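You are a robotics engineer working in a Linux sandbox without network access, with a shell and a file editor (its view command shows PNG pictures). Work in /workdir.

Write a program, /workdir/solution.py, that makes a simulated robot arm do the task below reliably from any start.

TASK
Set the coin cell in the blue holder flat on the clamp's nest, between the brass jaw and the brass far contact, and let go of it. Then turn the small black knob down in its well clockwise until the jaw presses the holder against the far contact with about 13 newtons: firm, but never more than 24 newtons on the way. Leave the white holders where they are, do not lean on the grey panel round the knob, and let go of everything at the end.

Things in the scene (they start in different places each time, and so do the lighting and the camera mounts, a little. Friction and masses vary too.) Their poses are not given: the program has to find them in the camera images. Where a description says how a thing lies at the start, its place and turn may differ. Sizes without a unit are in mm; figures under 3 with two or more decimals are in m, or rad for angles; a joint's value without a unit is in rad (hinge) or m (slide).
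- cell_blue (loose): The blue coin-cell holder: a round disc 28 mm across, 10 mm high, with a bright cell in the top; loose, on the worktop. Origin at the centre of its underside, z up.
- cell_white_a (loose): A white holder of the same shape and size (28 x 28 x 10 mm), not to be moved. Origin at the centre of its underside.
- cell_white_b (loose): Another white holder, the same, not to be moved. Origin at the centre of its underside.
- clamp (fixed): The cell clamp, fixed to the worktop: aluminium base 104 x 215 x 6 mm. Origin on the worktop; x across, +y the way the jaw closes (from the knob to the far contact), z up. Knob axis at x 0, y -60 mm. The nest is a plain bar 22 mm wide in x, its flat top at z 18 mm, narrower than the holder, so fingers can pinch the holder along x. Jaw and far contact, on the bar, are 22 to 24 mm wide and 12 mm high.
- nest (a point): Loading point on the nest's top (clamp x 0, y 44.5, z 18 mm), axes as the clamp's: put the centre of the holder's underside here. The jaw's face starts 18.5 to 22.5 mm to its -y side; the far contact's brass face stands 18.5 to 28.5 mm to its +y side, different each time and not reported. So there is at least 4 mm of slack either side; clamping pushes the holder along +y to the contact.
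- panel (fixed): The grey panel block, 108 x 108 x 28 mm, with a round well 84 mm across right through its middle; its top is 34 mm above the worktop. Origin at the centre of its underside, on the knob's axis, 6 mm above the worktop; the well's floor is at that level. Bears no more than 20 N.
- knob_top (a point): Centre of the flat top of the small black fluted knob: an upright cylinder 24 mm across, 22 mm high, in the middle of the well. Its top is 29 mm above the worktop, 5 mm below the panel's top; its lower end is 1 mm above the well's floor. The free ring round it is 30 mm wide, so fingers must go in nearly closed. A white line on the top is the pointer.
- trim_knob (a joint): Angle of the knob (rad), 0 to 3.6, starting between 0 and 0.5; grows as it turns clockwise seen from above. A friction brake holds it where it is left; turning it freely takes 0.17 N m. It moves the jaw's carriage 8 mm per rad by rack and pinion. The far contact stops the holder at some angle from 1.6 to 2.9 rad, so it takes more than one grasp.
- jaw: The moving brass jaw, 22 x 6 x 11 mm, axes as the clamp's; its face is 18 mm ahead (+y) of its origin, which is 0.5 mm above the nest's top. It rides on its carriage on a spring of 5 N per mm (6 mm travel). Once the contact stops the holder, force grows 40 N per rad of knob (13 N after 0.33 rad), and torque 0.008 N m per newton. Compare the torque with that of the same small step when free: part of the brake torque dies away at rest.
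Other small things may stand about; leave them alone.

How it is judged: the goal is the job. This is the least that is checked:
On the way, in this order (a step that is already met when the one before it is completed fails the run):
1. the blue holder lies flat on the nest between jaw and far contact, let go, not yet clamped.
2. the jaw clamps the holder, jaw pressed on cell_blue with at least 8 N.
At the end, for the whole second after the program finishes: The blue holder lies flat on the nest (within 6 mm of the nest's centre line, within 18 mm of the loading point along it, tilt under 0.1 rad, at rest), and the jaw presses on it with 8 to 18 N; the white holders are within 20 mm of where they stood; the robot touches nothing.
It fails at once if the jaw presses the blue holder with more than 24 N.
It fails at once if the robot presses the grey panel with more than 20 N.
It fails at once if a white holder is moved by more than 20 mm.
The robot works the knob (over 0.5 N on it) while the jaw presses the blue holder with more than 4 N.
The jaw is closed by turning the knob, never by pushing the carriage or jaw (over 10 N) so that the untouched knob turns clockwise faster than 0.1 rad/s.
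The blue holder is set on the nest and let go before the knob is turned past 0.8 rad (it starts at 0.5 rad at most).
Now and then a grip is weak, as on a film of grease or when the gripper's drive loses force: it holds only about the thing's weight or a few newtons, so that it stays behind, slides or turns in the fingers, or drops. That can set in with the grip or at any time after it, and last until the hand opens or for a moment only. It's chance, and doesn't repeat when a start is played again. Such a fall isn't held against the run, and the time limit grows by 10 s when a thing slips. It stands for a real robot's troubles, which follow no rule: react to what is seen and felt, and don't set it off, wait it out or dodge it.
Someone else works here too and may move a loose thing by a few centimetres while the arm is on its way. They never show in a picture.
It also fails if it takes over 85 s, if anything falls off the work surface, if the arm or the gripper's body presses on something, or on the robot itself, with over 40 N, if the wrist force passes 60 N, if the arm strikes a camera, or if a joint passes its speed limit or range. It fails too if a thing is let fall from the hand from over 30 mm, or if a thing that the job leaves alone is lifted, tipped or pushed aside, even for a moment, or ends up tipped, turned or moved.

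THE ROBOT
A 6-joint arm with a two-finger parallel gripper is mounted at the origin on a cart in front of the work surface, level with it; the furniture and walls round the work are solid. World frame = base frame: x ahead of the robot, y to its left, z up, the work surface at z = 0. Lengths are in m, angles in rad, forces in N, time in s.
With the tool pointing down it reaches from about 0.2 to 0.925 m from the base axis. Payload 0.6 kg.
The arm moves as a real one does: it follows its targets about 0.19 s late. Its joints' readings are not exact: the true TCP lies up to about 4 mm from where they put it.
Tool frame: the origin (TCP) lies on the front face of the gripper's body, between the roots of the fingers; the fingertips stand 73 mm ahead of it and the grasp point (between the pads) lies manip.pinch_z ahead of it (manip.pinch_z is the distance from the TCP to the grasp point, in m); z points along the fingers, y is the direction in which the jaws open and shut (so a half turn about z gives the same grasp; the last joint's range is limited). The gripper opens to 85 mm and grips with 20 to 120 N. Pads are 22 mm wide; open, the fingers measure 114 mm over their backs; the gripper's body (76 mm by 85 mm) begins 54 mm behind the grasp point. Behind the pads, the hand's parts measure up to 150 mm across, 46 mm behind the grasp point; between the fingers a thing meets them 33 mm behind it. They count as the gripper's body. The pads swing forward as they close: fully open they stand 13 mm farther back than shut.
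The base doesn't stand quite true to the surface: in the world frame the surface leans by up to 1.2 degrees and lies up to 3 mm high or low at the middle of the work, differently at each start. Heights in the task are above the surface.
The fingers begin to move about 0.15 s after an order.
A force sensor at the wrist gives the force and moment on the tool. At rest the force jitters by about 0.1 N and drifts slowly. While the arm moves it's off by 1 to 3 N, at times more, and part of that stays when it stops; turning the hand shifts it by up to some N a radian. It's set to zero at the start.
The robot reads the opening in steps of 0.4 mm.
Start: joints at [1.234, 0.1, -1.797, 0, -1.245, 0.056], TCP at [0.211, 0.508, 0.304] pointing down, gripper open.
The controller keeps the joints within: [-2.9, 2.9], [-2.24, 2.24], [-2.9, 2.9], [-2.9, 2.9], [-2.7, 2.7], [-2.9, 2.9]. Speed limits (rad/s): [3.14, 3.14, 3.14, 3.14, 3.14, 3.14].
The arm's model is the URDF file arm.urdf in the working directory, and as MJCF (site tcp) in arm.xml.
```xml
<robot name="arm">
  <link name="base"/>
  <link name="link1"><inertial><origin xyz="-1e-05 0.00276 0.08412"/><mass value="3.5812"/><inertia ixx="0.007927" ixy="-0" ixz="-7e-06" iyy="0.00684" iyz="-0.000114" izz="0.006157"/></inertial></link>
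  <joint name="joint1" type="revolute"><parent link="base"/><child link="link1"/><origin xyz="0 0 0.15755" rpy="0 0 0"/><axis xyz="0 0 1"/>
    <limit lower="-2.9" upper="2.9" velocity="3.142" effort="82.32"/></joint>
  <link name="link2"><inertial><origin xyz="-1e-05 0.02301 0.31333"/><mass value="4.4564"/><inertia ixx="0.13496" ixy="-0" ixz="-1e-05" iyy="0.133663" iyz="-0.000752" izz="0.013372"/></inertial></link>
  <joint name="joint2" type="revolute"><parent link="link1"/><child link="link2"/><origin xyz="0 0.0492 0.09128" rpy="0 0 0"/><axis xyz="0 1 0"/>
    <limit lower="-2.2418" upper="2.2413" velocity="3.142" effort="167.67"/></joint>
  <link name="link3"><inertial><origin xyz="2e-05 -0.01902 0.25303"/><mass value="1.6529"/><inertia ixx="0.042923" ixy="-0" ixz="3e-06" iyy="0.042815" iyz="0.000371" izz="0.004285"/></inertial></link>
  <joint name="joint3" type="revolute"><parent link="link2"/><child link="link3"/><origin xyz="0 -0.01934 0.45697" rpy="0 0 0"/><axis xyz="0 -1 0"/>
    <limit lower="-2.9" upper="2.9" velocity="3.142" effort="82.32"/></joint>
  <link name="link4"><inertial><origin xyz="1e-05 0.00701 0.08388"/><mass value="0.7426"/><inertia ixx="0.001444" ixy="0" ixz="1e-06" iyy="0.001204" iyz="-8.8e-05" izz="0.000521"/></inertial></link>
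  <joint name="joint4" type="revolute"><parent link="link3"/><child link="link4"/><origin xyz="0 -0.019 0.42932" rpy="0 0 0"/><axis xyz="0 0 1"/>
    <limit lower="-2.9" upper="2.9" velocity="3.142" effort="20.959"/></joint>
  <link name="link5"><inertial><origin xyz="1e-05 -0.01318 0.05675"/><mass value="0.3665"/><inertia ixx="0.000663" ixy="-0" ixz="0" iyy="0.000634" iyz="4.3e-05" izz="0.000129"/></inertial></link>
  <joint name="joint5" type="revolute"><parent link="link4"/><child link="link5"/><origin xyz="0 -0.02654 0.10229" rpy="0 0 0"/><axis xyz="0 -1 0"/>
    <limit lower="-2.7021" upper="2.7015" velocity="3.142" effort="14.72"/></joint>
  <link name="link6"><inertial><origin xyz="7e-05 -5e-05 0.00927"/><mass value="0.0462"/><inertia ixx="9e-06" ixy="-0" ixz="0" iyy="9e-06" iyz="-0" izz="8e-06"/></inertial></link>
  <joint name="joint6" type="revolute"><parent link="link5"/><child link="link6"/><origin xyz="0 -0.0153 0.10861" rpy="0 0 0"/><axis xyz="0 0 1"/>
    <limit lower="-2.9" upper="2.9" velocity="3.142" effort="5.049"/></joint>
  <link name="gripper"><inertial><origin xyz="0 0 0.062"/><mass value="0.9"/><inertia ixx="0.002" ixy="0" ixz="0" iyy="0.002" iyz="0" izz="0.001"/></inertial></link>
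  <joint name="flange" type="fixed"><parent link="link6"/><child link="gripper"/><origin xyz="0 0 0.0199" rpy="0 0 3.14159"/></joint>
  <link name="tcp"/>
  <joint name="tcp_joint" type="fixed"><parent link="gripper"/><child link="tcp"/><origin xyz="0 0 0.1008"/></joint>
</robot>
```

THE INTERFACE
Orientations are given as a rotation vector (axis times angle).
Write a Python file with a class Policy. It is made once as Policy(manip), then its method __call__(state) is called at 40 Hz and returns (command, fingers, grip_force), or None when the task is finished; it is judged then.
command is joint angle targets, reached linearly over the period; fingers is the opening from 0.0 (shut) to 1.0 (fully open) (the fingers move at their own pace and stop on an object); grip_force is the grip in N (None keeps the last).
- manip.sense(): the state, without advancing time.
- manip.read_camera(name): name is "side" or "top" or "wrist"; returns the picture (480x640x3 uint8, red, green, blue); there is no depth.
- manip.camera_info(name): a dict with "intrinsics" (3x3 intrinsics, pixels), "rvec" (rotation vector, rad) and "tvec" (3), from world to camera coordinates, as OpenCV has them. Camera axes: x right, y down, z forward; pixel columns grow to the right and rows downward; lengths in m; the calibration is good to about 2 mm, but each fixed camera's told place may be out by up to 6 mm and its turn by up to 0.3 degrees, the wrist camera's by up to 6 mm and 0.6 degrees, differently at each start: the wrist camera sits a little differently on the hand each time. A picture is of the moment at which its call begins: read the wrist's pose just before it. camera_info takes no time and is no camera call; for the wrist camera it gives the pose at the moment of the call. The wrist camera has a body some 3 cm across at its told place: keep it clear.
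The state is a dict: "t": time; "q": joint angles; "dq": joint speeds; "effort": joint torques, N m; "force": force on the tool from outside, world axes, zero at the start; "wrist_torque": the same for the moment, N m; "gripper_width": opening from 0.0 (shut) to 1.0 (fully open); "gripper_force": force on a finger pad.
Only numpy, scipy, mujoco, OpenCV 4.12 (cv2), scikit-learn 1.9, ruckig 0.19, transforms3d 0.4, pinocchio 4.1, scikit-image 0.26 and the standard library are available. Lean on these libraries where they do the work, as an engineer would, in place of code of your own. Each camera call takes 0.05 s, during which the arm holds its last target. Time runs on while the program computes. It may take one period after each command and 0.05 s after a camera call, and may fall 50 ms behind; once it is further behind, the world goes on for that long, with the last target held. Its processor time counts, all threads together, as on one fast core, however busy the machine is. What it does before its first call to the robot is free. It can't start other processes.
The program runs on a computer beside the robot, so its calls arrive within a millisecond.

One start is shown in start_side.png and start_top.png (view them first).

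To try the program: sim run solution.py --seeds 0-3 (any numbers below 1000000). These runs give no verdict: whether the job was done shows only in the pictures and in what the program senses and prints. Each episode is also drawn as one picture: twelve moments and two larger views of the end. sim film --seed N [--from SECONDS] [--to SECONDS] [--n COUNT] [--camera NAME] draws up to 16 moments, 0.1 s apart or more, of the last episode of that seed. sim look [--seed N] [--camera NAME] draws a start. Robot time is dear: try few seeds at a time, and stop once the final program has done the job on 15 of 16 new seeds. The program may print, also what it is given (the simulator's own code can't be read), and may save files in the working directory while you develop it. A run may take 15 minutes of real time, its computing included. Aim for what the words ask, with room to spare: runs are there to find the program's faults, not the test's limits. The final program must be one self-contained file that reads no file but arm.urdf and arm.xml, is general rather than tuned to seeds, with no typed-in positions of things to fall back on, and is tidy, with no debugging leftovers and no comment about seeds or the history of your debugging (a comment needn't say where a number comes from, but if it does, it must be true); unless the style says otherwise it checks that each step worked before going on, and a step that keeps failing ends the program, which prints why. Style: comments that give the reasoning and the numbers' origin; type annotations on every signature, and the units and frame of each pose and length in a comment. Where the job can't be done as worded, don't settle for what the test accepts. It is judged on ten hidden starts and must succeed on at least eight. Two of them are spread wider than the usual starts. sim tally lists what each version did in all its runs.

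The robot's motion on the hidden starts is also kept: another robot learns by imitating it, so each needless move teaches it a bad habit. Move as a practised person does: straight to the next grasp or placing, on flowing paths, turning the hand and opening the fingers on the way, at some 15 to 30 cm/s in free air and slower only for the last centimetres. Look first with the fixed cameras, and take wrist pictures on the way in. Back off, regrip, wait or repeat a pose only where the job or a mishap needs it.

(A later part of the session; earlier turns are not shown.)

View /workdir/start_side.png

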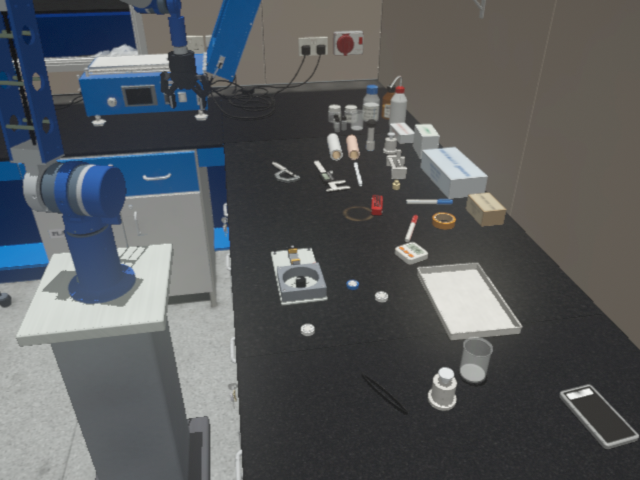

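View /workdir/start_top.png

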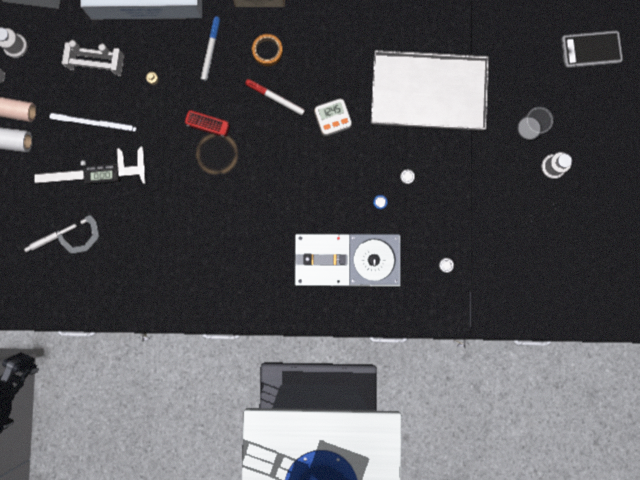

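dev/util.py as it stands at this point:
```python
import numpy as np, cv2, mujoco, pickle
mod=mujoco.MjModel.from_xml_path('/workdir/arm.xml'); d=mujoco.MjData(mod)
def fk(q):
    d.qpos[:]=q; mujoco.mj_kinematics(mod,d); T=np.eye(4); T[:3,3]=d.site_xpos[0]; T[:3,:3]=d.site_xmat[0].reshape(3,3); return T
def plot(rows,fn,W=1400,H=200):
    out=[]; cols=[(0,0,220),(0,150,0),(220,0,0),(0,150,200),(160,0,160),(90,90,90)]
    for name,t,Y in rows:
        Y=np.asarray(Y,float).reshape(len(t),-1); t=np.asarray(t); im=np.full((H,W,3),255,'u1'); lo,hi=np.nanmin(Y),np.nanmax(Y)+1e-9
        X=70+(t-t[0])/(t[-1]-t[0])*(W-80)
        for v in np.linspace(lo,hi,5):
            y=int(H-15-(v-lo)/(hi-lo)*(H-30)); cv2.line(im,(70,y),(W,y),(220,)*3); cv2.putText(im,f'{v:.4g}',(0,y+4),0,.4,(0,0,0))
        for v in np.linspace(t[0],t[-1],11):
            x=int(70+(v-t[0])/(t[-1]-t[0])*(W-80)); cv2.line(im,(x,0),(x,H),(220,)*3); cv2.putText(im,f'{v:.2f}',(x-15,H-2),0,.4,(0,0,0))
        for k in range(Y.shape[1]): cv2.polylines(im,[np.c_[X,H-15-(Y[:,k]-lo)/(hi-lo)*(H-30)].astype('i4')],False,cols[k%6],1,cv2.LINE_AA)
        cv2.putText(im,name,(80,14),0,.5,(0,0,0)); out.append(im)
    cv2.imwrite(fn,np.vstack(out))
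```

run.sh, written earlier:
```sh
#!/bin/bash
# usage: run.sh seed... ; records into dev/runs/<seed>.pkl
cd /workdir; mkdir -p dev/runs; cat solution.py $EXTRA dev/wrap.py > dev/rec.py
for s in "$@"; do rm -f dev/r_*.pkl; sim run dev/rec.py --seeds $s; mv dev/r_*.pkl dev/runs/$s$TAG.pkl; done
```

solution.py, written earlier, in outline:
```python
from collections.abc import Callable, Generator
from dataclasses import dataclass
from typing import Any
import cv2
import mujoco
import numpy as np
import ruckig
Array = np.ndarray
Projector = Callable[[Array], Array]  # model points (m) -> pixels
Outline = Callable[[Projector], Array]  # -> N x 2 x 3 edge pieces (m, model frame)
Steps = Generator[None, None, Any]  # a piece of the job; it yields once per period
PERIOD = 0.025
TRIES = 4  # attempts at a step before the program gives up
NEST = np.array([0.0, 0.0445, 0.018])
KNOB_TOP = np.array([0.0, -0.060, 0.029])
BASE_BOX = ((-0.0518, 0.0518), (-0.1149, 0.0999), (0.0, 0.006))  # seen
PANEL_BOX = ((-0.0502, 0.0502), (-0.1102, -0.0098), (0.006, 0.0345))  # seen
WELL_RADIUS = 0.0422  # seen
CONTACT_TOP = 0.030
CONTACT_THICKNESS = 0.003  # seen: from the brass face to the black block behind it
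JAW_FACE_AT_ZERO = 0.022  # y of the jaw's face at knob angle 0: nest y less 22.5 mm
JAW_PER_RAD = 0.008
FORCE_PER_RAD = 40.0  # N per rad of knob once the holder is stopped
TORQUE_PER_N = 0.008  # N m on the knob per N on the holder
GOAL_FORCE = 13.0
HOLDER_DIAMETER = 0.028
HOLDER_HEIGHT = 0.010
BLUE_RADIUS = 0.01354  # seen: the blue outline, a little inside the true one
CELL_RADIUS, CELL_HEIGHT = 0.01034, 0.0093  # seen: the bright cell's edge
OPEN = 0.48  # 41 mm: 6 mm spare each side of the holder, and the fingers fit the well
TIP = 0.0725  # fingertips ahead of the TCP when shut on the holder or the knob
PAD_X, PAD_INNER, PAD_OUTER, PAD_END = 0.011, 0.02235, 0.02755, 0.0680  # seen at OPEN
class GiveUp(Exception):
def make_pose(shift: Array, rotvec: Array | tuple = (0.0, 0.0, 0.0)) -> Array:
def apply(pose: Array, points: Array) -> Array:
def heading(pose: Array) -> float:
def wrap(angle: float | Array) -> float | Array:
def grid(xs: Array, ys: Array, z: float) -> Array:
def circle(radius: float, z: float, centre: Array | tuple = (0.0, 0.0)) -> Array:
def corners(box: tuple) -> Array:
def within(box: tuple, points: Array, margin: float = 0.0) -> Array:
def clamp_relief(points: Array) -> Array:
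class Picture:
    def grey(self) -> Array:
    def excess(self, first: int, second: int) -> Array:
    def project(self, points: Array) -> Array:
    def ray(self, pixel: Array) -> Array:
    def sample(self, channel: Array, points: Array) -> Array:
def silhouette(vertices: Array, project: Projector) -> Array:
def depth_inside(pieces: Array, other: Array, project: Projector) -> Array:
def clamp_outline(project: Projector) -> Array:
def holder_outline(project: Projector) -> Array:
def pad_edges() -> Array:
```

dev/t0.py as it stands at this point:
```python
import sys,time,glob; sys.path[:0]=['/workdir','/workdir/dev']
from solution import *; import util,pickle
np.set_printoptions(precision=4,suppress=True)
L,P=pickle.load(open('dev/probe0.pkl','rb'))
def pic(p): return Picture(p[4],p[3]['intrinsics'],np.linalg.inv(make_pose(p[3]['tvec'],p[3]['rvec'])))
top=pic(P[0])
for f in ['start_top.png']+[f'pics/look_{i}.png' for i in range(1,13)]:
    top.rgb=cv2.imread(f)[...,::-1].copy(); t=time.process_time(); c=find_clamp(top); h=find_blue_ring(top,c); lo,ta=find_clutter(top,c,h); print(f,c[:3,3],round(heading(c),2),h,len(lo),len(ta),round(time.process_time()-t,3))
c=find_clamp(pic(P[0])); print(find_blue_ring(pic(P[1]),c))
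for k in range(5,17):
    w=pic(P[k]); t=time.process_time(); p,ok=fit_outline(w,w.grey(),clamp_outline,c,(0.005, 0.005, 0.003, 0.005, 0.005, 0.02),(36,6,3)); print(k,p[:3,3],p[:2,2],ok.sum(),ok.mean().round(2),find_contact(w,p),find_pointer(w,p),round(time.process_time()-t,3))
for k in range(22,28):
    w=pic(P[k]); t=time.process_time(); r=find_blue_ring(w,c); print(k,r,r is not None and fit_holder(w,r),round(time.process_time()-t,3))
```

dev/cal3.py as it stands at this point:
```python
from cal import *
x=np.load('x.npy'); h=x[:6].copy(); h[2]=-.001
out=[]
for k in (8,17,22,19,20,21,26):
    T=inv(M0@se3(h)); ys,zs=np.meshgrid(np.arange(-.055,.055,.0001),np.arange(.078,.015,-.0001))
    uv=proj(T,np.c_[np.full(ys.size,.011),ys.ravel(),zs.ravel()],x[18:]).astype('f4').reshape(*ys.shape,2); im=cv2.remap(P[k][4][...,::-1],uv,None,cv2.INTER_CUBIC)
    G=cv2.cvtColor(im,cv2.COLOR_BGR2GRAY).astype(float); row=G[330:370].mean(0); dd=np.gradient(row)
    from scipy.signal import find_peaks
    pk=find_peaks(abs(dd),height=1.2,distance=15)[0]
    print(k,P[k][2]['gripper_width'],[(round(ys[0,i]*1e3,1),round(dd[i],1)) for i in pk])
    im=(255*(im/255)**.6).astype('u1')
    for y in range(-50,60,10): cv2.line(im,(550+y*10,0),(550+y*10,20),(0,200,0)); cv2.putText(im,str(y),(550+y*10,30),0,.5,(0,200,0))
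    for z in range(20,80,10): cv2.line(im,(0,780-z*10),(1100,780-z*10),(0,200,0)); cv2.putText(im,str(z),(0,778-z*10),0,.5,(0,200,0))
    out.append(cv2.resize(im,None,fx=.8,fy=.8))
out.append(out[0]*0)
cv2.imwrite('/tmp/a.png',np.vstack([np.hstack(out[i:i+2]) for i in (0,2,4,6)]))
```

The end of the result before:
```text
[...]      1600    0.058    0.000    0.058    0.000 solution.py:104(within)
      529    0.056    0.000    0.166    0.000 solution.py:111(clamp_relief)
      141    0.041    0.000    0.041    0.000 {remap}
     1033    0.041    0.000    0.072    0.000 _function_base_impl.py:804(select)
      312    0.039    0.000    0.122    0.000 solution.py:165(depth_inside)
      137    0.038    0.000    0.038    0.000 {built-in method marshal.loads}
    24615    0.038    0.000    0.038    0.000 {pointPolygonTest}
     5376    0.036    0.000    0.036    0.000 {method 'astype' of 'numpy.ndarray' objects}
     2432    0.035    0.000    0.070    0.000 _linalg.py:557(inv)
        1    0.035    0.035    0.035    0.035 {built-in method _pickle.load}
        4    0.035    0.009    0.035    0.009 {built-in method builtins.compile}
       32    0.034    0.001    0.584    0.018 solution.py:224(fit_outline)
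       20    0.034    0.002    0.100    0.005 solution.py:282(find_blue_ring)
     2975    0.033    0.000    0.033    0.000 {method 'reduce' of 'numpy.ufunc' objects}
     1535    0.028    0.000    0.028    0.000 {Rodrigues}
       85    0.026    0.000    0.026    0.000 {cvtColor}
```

```bash
cd /workdir; python dev/t0.py | tail -14 | awk '{print $NF}' | xargs; dev/run.sh 0
```

```text
0.048 0.049 0.053 0.05 0.053 0.049 0.048 0.056 0.022 0.024 0.023 0.018 0.019 0.019
seed 0: ran (20.32 s)
  peaks (forces smoothed over 0.04 s; joint_speed as a share of its limit): {'wrist_N': 9.11, 'joint_speed': 0.44}
  printed:
    angle 0.3647117799205738 meet 2.2562500000000387 [0.0678 0.068  0.0681 0.0681]
    9.075 True 0.35948089377187514 0.36471795698634013
    9.875 True 0.6769220070224891 0.6961065215469138
    10.675 True 1.150796355949056 1.1760706313184577
    13.275 True 2.5684906260143507 2.5799043566721735
    14.1 True 2.5695697261637913 2.581264017152724
    14.9 True 2.570022454925295 2.581316936095193
    16.225 True 2.5910724031071113
    18.5 True 2.677160721605159
    @ 19.02
seed 0 drawn, picture: /workdir/pics/film_4_0.png
1 run
```

```bash
cd /workdir; cat > dev/show.py <<'E'
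import sys; sys.path[:0]=['/workdir','/workdir/dev']
from util import *
np.set_printoptions(precision=2,suppress=True,linewidth=170)
L,P,E,X=pickle.load(open(f'/workdir/dev/runs/{sys.argv[1]}.pkl','rb'))
t=np.array([l[0]['t'] for l in L]); g=lambda k:np.array([l[0][k] for l in L])
M=np.array([fk(q)[:3,3] for q in g('q')]); V=np.gradient(M,t,axis=0)
a,b=(float(sys.argv[2]),float(sys.argv[3])) if len(sys.argv)>3 else (0,99); m=(t>=a)&(t<=b)
plot([(n,t[m],y[m]) for n,y in [('z',M[:,2]),('v',np.c_[V,np.linalg.norm(V,axis=1)]),('F',g('force')),('Tz',g('wrist_torque')[:,2]),('q6',np.c_[g('q')[:,5],[l[3][5] for l in L]]),('w',np.c_[g('gripper_width'),[l[2] for l in L]]),('gf',g('gripper_force')),('dt',np.r_[np.diff(t),.025])]],'/tmp/a.png',H=170)
for k,tt,i,r,v in E:
    if a<=tt<=b: print(k,round(tt,2),i,r,(np.r_[v[:3,3],v[:2,2],np.arctan2(v[1,0],v[0,0])] if k=='clamp' else v)*1e3)
if X['mount'] is not None: print('mount',X['mount'][:3,3]*1e3,cv2.Rodrigues(X['mount'][:3,:3])[0].ravel()*1e3)
W=[]
for k,p in enumerate(P):
    if a<=p[2]['t']<=b:
        im=cv2.resize(p[4][...,::-1],(384,288),interpolation=cv2.INTER_AREA); cv2.putText(im,f"{k} {p[2]['t']:.2f}",(5,20),0,.6,(0,255,0),2); W.append(im)
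W=W[:35]
while len(W)%5: W.append(W[0]*0)
if W: cv2.imwrite('/tmp/b.png',np.vstack([np.hstack(W[i:i+5]) for i in range(0,len(W),5)]))
E
python dev/show.py 0
```

View /tmp/a.png

View /tmp/b.png

```text
holder 2.23 2 False [489.96 -59.11   0.  ]
holder 2.45 3 True [487.27 -54.86   1.62]
holder 2.67 4 True [487.33 -55.09   1.77]
holder 2.88 5 True [487.44 -55.32   1.5 ]
holder 3.08 6 True [487.54 -55.53   1.35]
clamp 4.85 7 False [ 487.49  140.23    0.     -0.     -0.   -340.21]
clamp 5.08 8 True [ 483.19  144.26    4.26    1.16   -6.14 -329.38]
clamp 5.3 9 True [ 483.18  144.09    3.98    2.22   -9.64 -329.07]
clamp 5.53 10 True [ 483.16  144.04    3.81    1.59  -11.86 -329.31]
clamp 6.8 11 True [ 483.24  143.93    3.79    1.88  -11.68 -329.67]
holder 6.8 11 True [497.66 186.46  21.37]
clamp 7.42 12 True [ 483.03  143.96    4.09    5.55  -11.5  -328.43]
clamp 7.65 13 True [ 482.98  143.98    4.25    5.51  -14.73 -328.71]
clamp 7.88 14 True [ 482.99  143.95    4.29    5.02  -15.04 -328.77]
clamp 8.1 15 True [ 483.11  143.87    4.24    6.3   -13.3  -328.83]
clamp 9.07 16 True [ 483.19  143.8     4.25    6.18  -12.97 -328.91]
clamp 9.88 17 True [ 483.5   143.78    4.29    5.75  -13.56 -330.6 ]
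clamp 10.68 18 True [ 483.84  143.62    4.35    4.64  -16.24 -331.12]
clamp 13.28 19 True [ 484.12  142.8     4.72   -2.1   -15.45 -329.55]
clamp 14.1 20 True [ 484.13  142.81    4.74   -3.86  -15.72 -329.41]
clamp 14.9 21 True [ 484.13  142.82    4.75   -4.3   -15.87 -329.39]
clamp 16.23 22 True [ 484.31  143.18    4.75   -5.56  -13.62 -328.81]
clamp 18.5 23 True [ 482.92  144.03    4.07    2.65  -12.52 -327.94]
mount [ 69.81 -15.21 -69.28] [-208.3  -203.38 1565.33]
```

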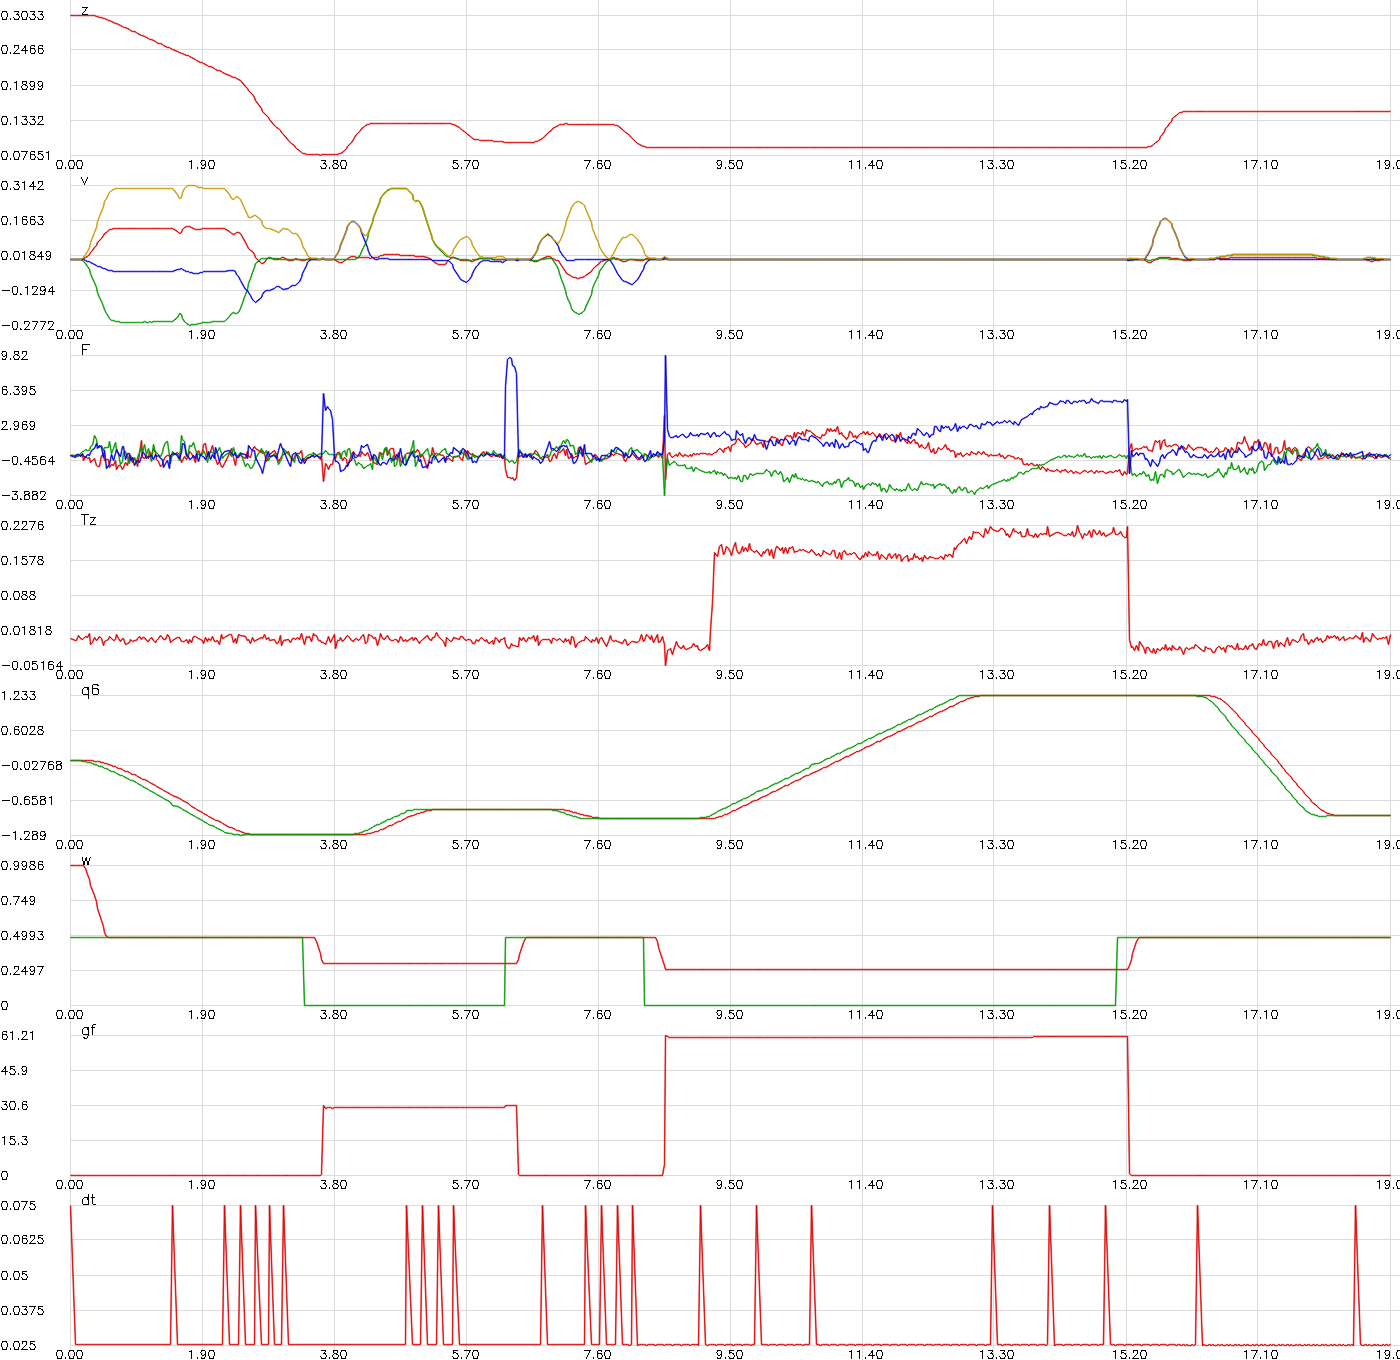

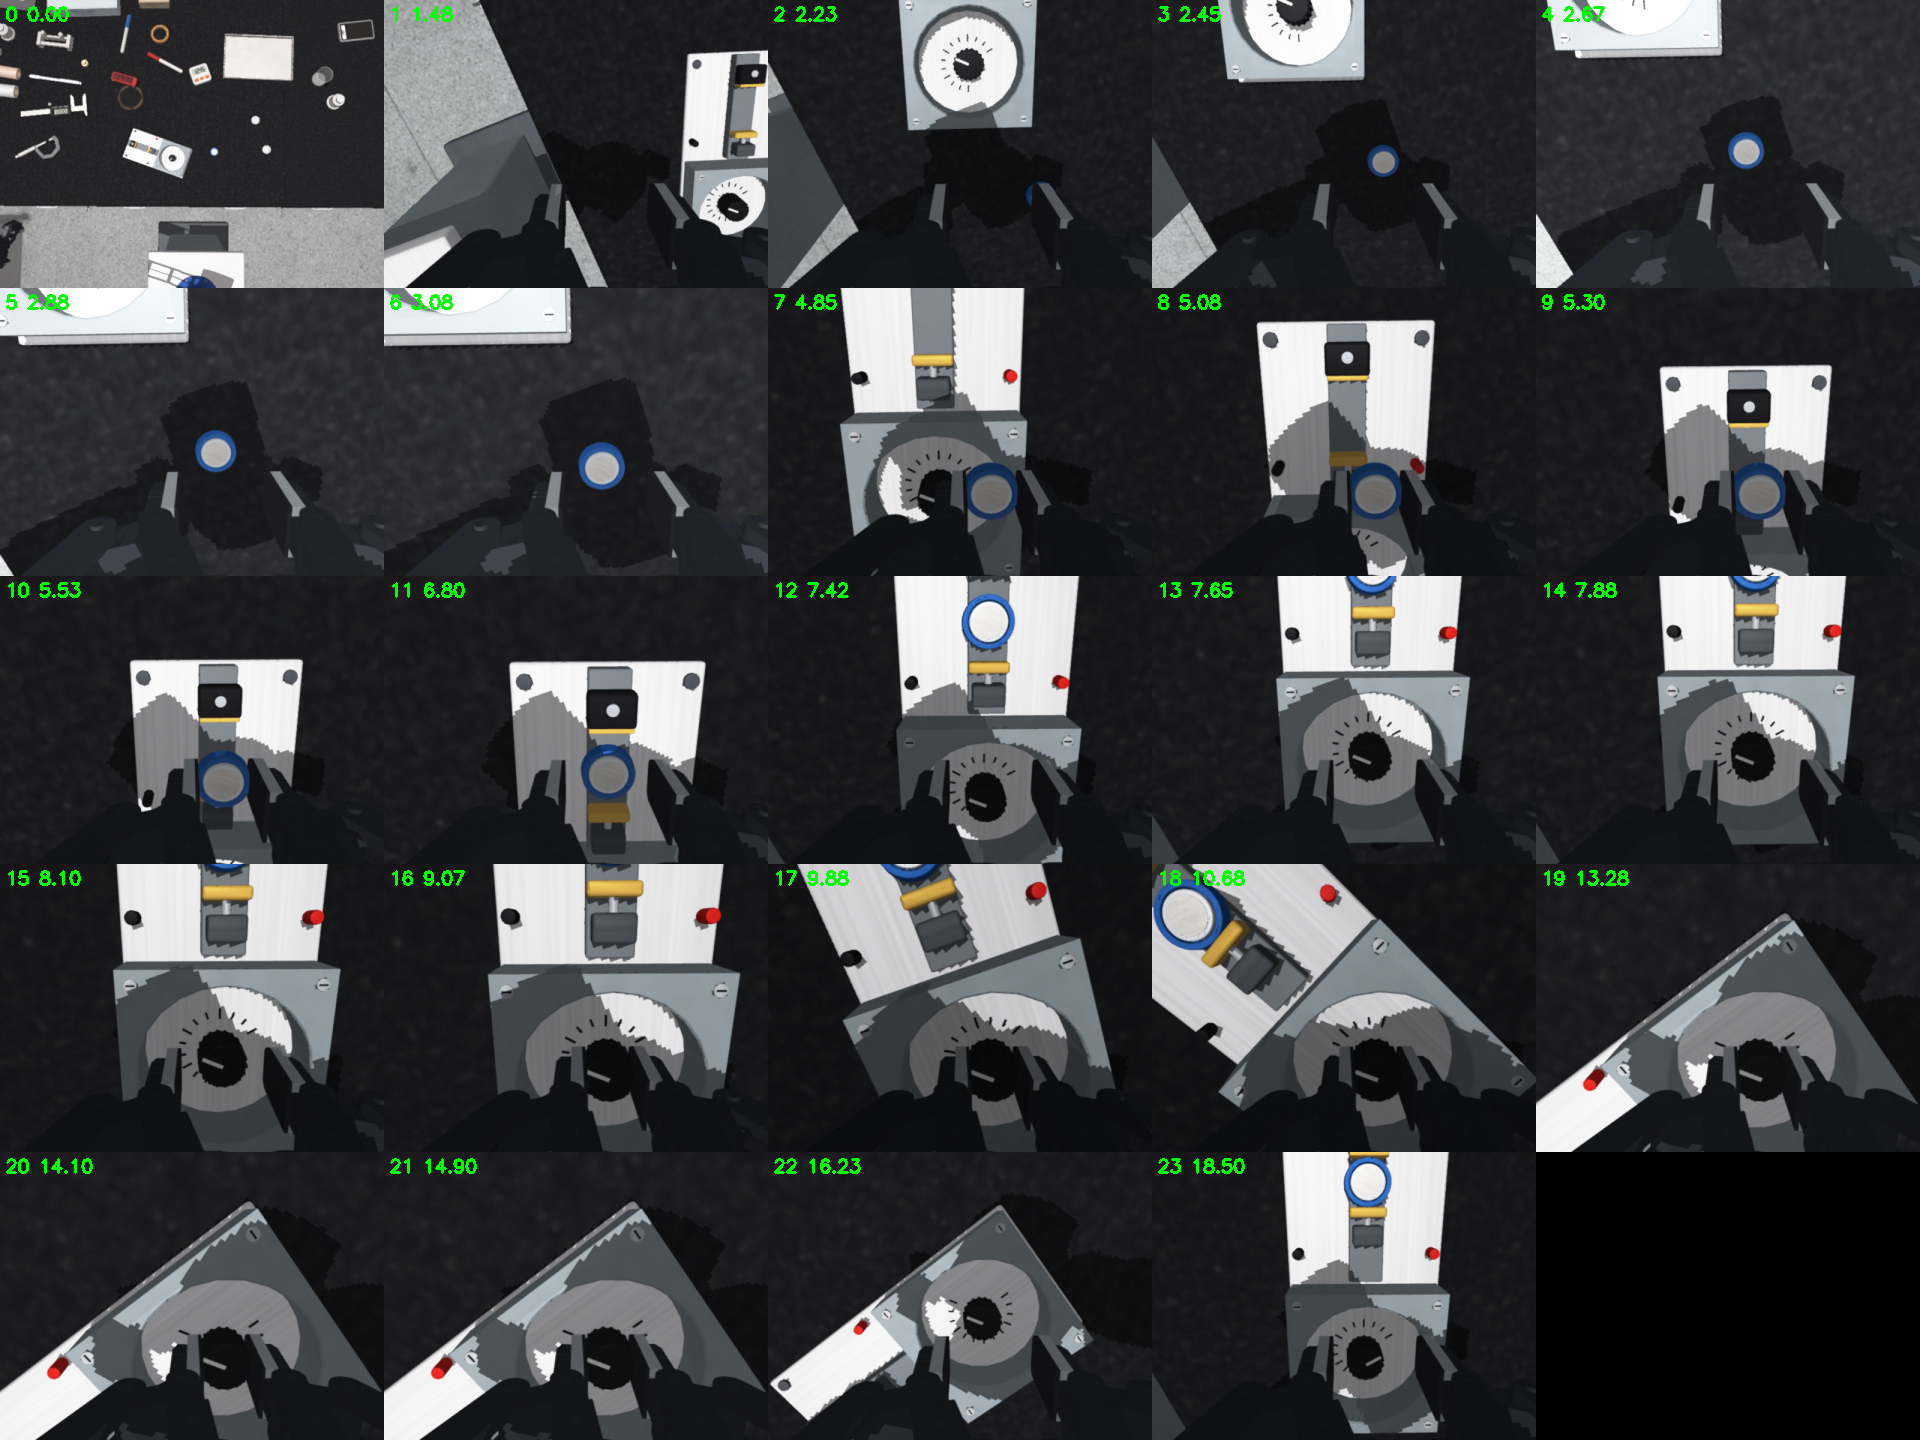

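```bash
cd /workdir; cat > dev/t1.py <<'E'
import sys; sys.path[:0]=['/workdir','/workdir/dev']
from solution import *; from util import *
L,P,E,X=pickle.load(open(f'/workdir/dev/runs/{sys.argv[1]}.pkl','rb'))
t=np.array([l[0]['t'] for l in L]); g=lambda k:np.array([l[0][k] for l in L])
m=(t>9.1)&(t<13.6); q=g('q')[:,5]; th=q-q[m][0]+.3647
plot([('Tz vs angle',th[m],g('wrist_torque')[m,2]),('eff',th[m],g('effort')[m,5]),('dq',th[m],g('dq')[m,5])],'/tmp/a.png',H=300)
for i in np.nonzero((t>12.4)&(t<13.4))[0]: print(round(t[i],3),th[i].round(3),g('dq')[i,5].round(2),g('wrist_torque')[i,2].round(3),g('effort')[i,5].round(3))
out=[]
for k,tt,i,r,c in E:
    if k=='clamp' and i in (12,14,23):
        p=P[i]; w=Picture(p[4],p[3]['intrinsics'],fk(p[2]['q'])@X['mount'])
        im=w.sample(p[4][...,::-1].copy(),apply(c,grid(np.arange(-.02,.02,.000125),np.arange(.08,-.08,-.000125),.029)))
        for y in range(-70,80,10): cv2.line(im,(0,(80-y)*8),(320,(80-y)*8),(0,200,0)); cv2.putText(im,str(y),(0,(80-y)*8-2),0,.4,(0,200,0))
        cv2.line(im,(160,0),(160,1280),(0,200,0)); out.append(im)
cv2.imwrite('/tmp/b.png',np.hstack(out))
E
python dev/t1.py 0
```

View /tmp/a.png

View /tmp/b.png

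```text
12.425 2.224 0.57 0.162 0.278
12.45 2.239 0.57 0.161 0.266
12.475 2.254 0.57 0.16 0.263
12.5 2.269 0.57 0.161 0.271
12.525 2.284 0.57 0.166 0.279
12.55 2.299 0.57 0.165 0.259
12.575 2.314 0.57 0.159 0.271
12.6 2.329 0.57 0.169 0.277
12.625 2.344 0.57 0.165 0.269
12.65 2.359 0.57 0.169 0.27
12.675 2.374 0.57 0.17 0.283
12.7 2.389 0.57 0.164 0.286
12.725 2.404 0.57 0.182 0.298
12.75 2.419 0.57 0.179 0.297
12.775 2.434 0.57 0.187 0.297
12.8 2.449 0.57 0.191 0.289
12.825 2.464 0.57 0.191 0.293
12.85 2.479 0.57 0.196 0.309
12.875 2.493 0.55 0.201 0.306
12.9 2.508 0.52 0.192 0.303
12.925 2.521 0.49 0.197 0.303
12.95 2.533 0.43 0.205 0.295
12.975 2.543 0.37 0.199 0.311
13.0 2.552 0.3 0.214 0.304
13.025 2.559 0.24 0.213 0.298
13.05 2.564 0.18 0.212 0.298
13.075 2.568 0.13 0.212 0.309
13.1 2.571 0.09 0.209 0.3
13.125 2.573 0.07 0.207 0.315
13.15 2.575 0.05 0.202 0.322
13.175 2.576 0.03 0.22 0.311
13.2 2.576 0.02 0.211 0.312
13.225 2.577 0.02 0.215 0.309
13.25 2.577 0.01 0.224 0.304
13.275 2.578 0.01 0.22 0.313
13.35 2.578 0.0 0.215 0.313
13.375 2.578 0.0 0.216 0.313
```

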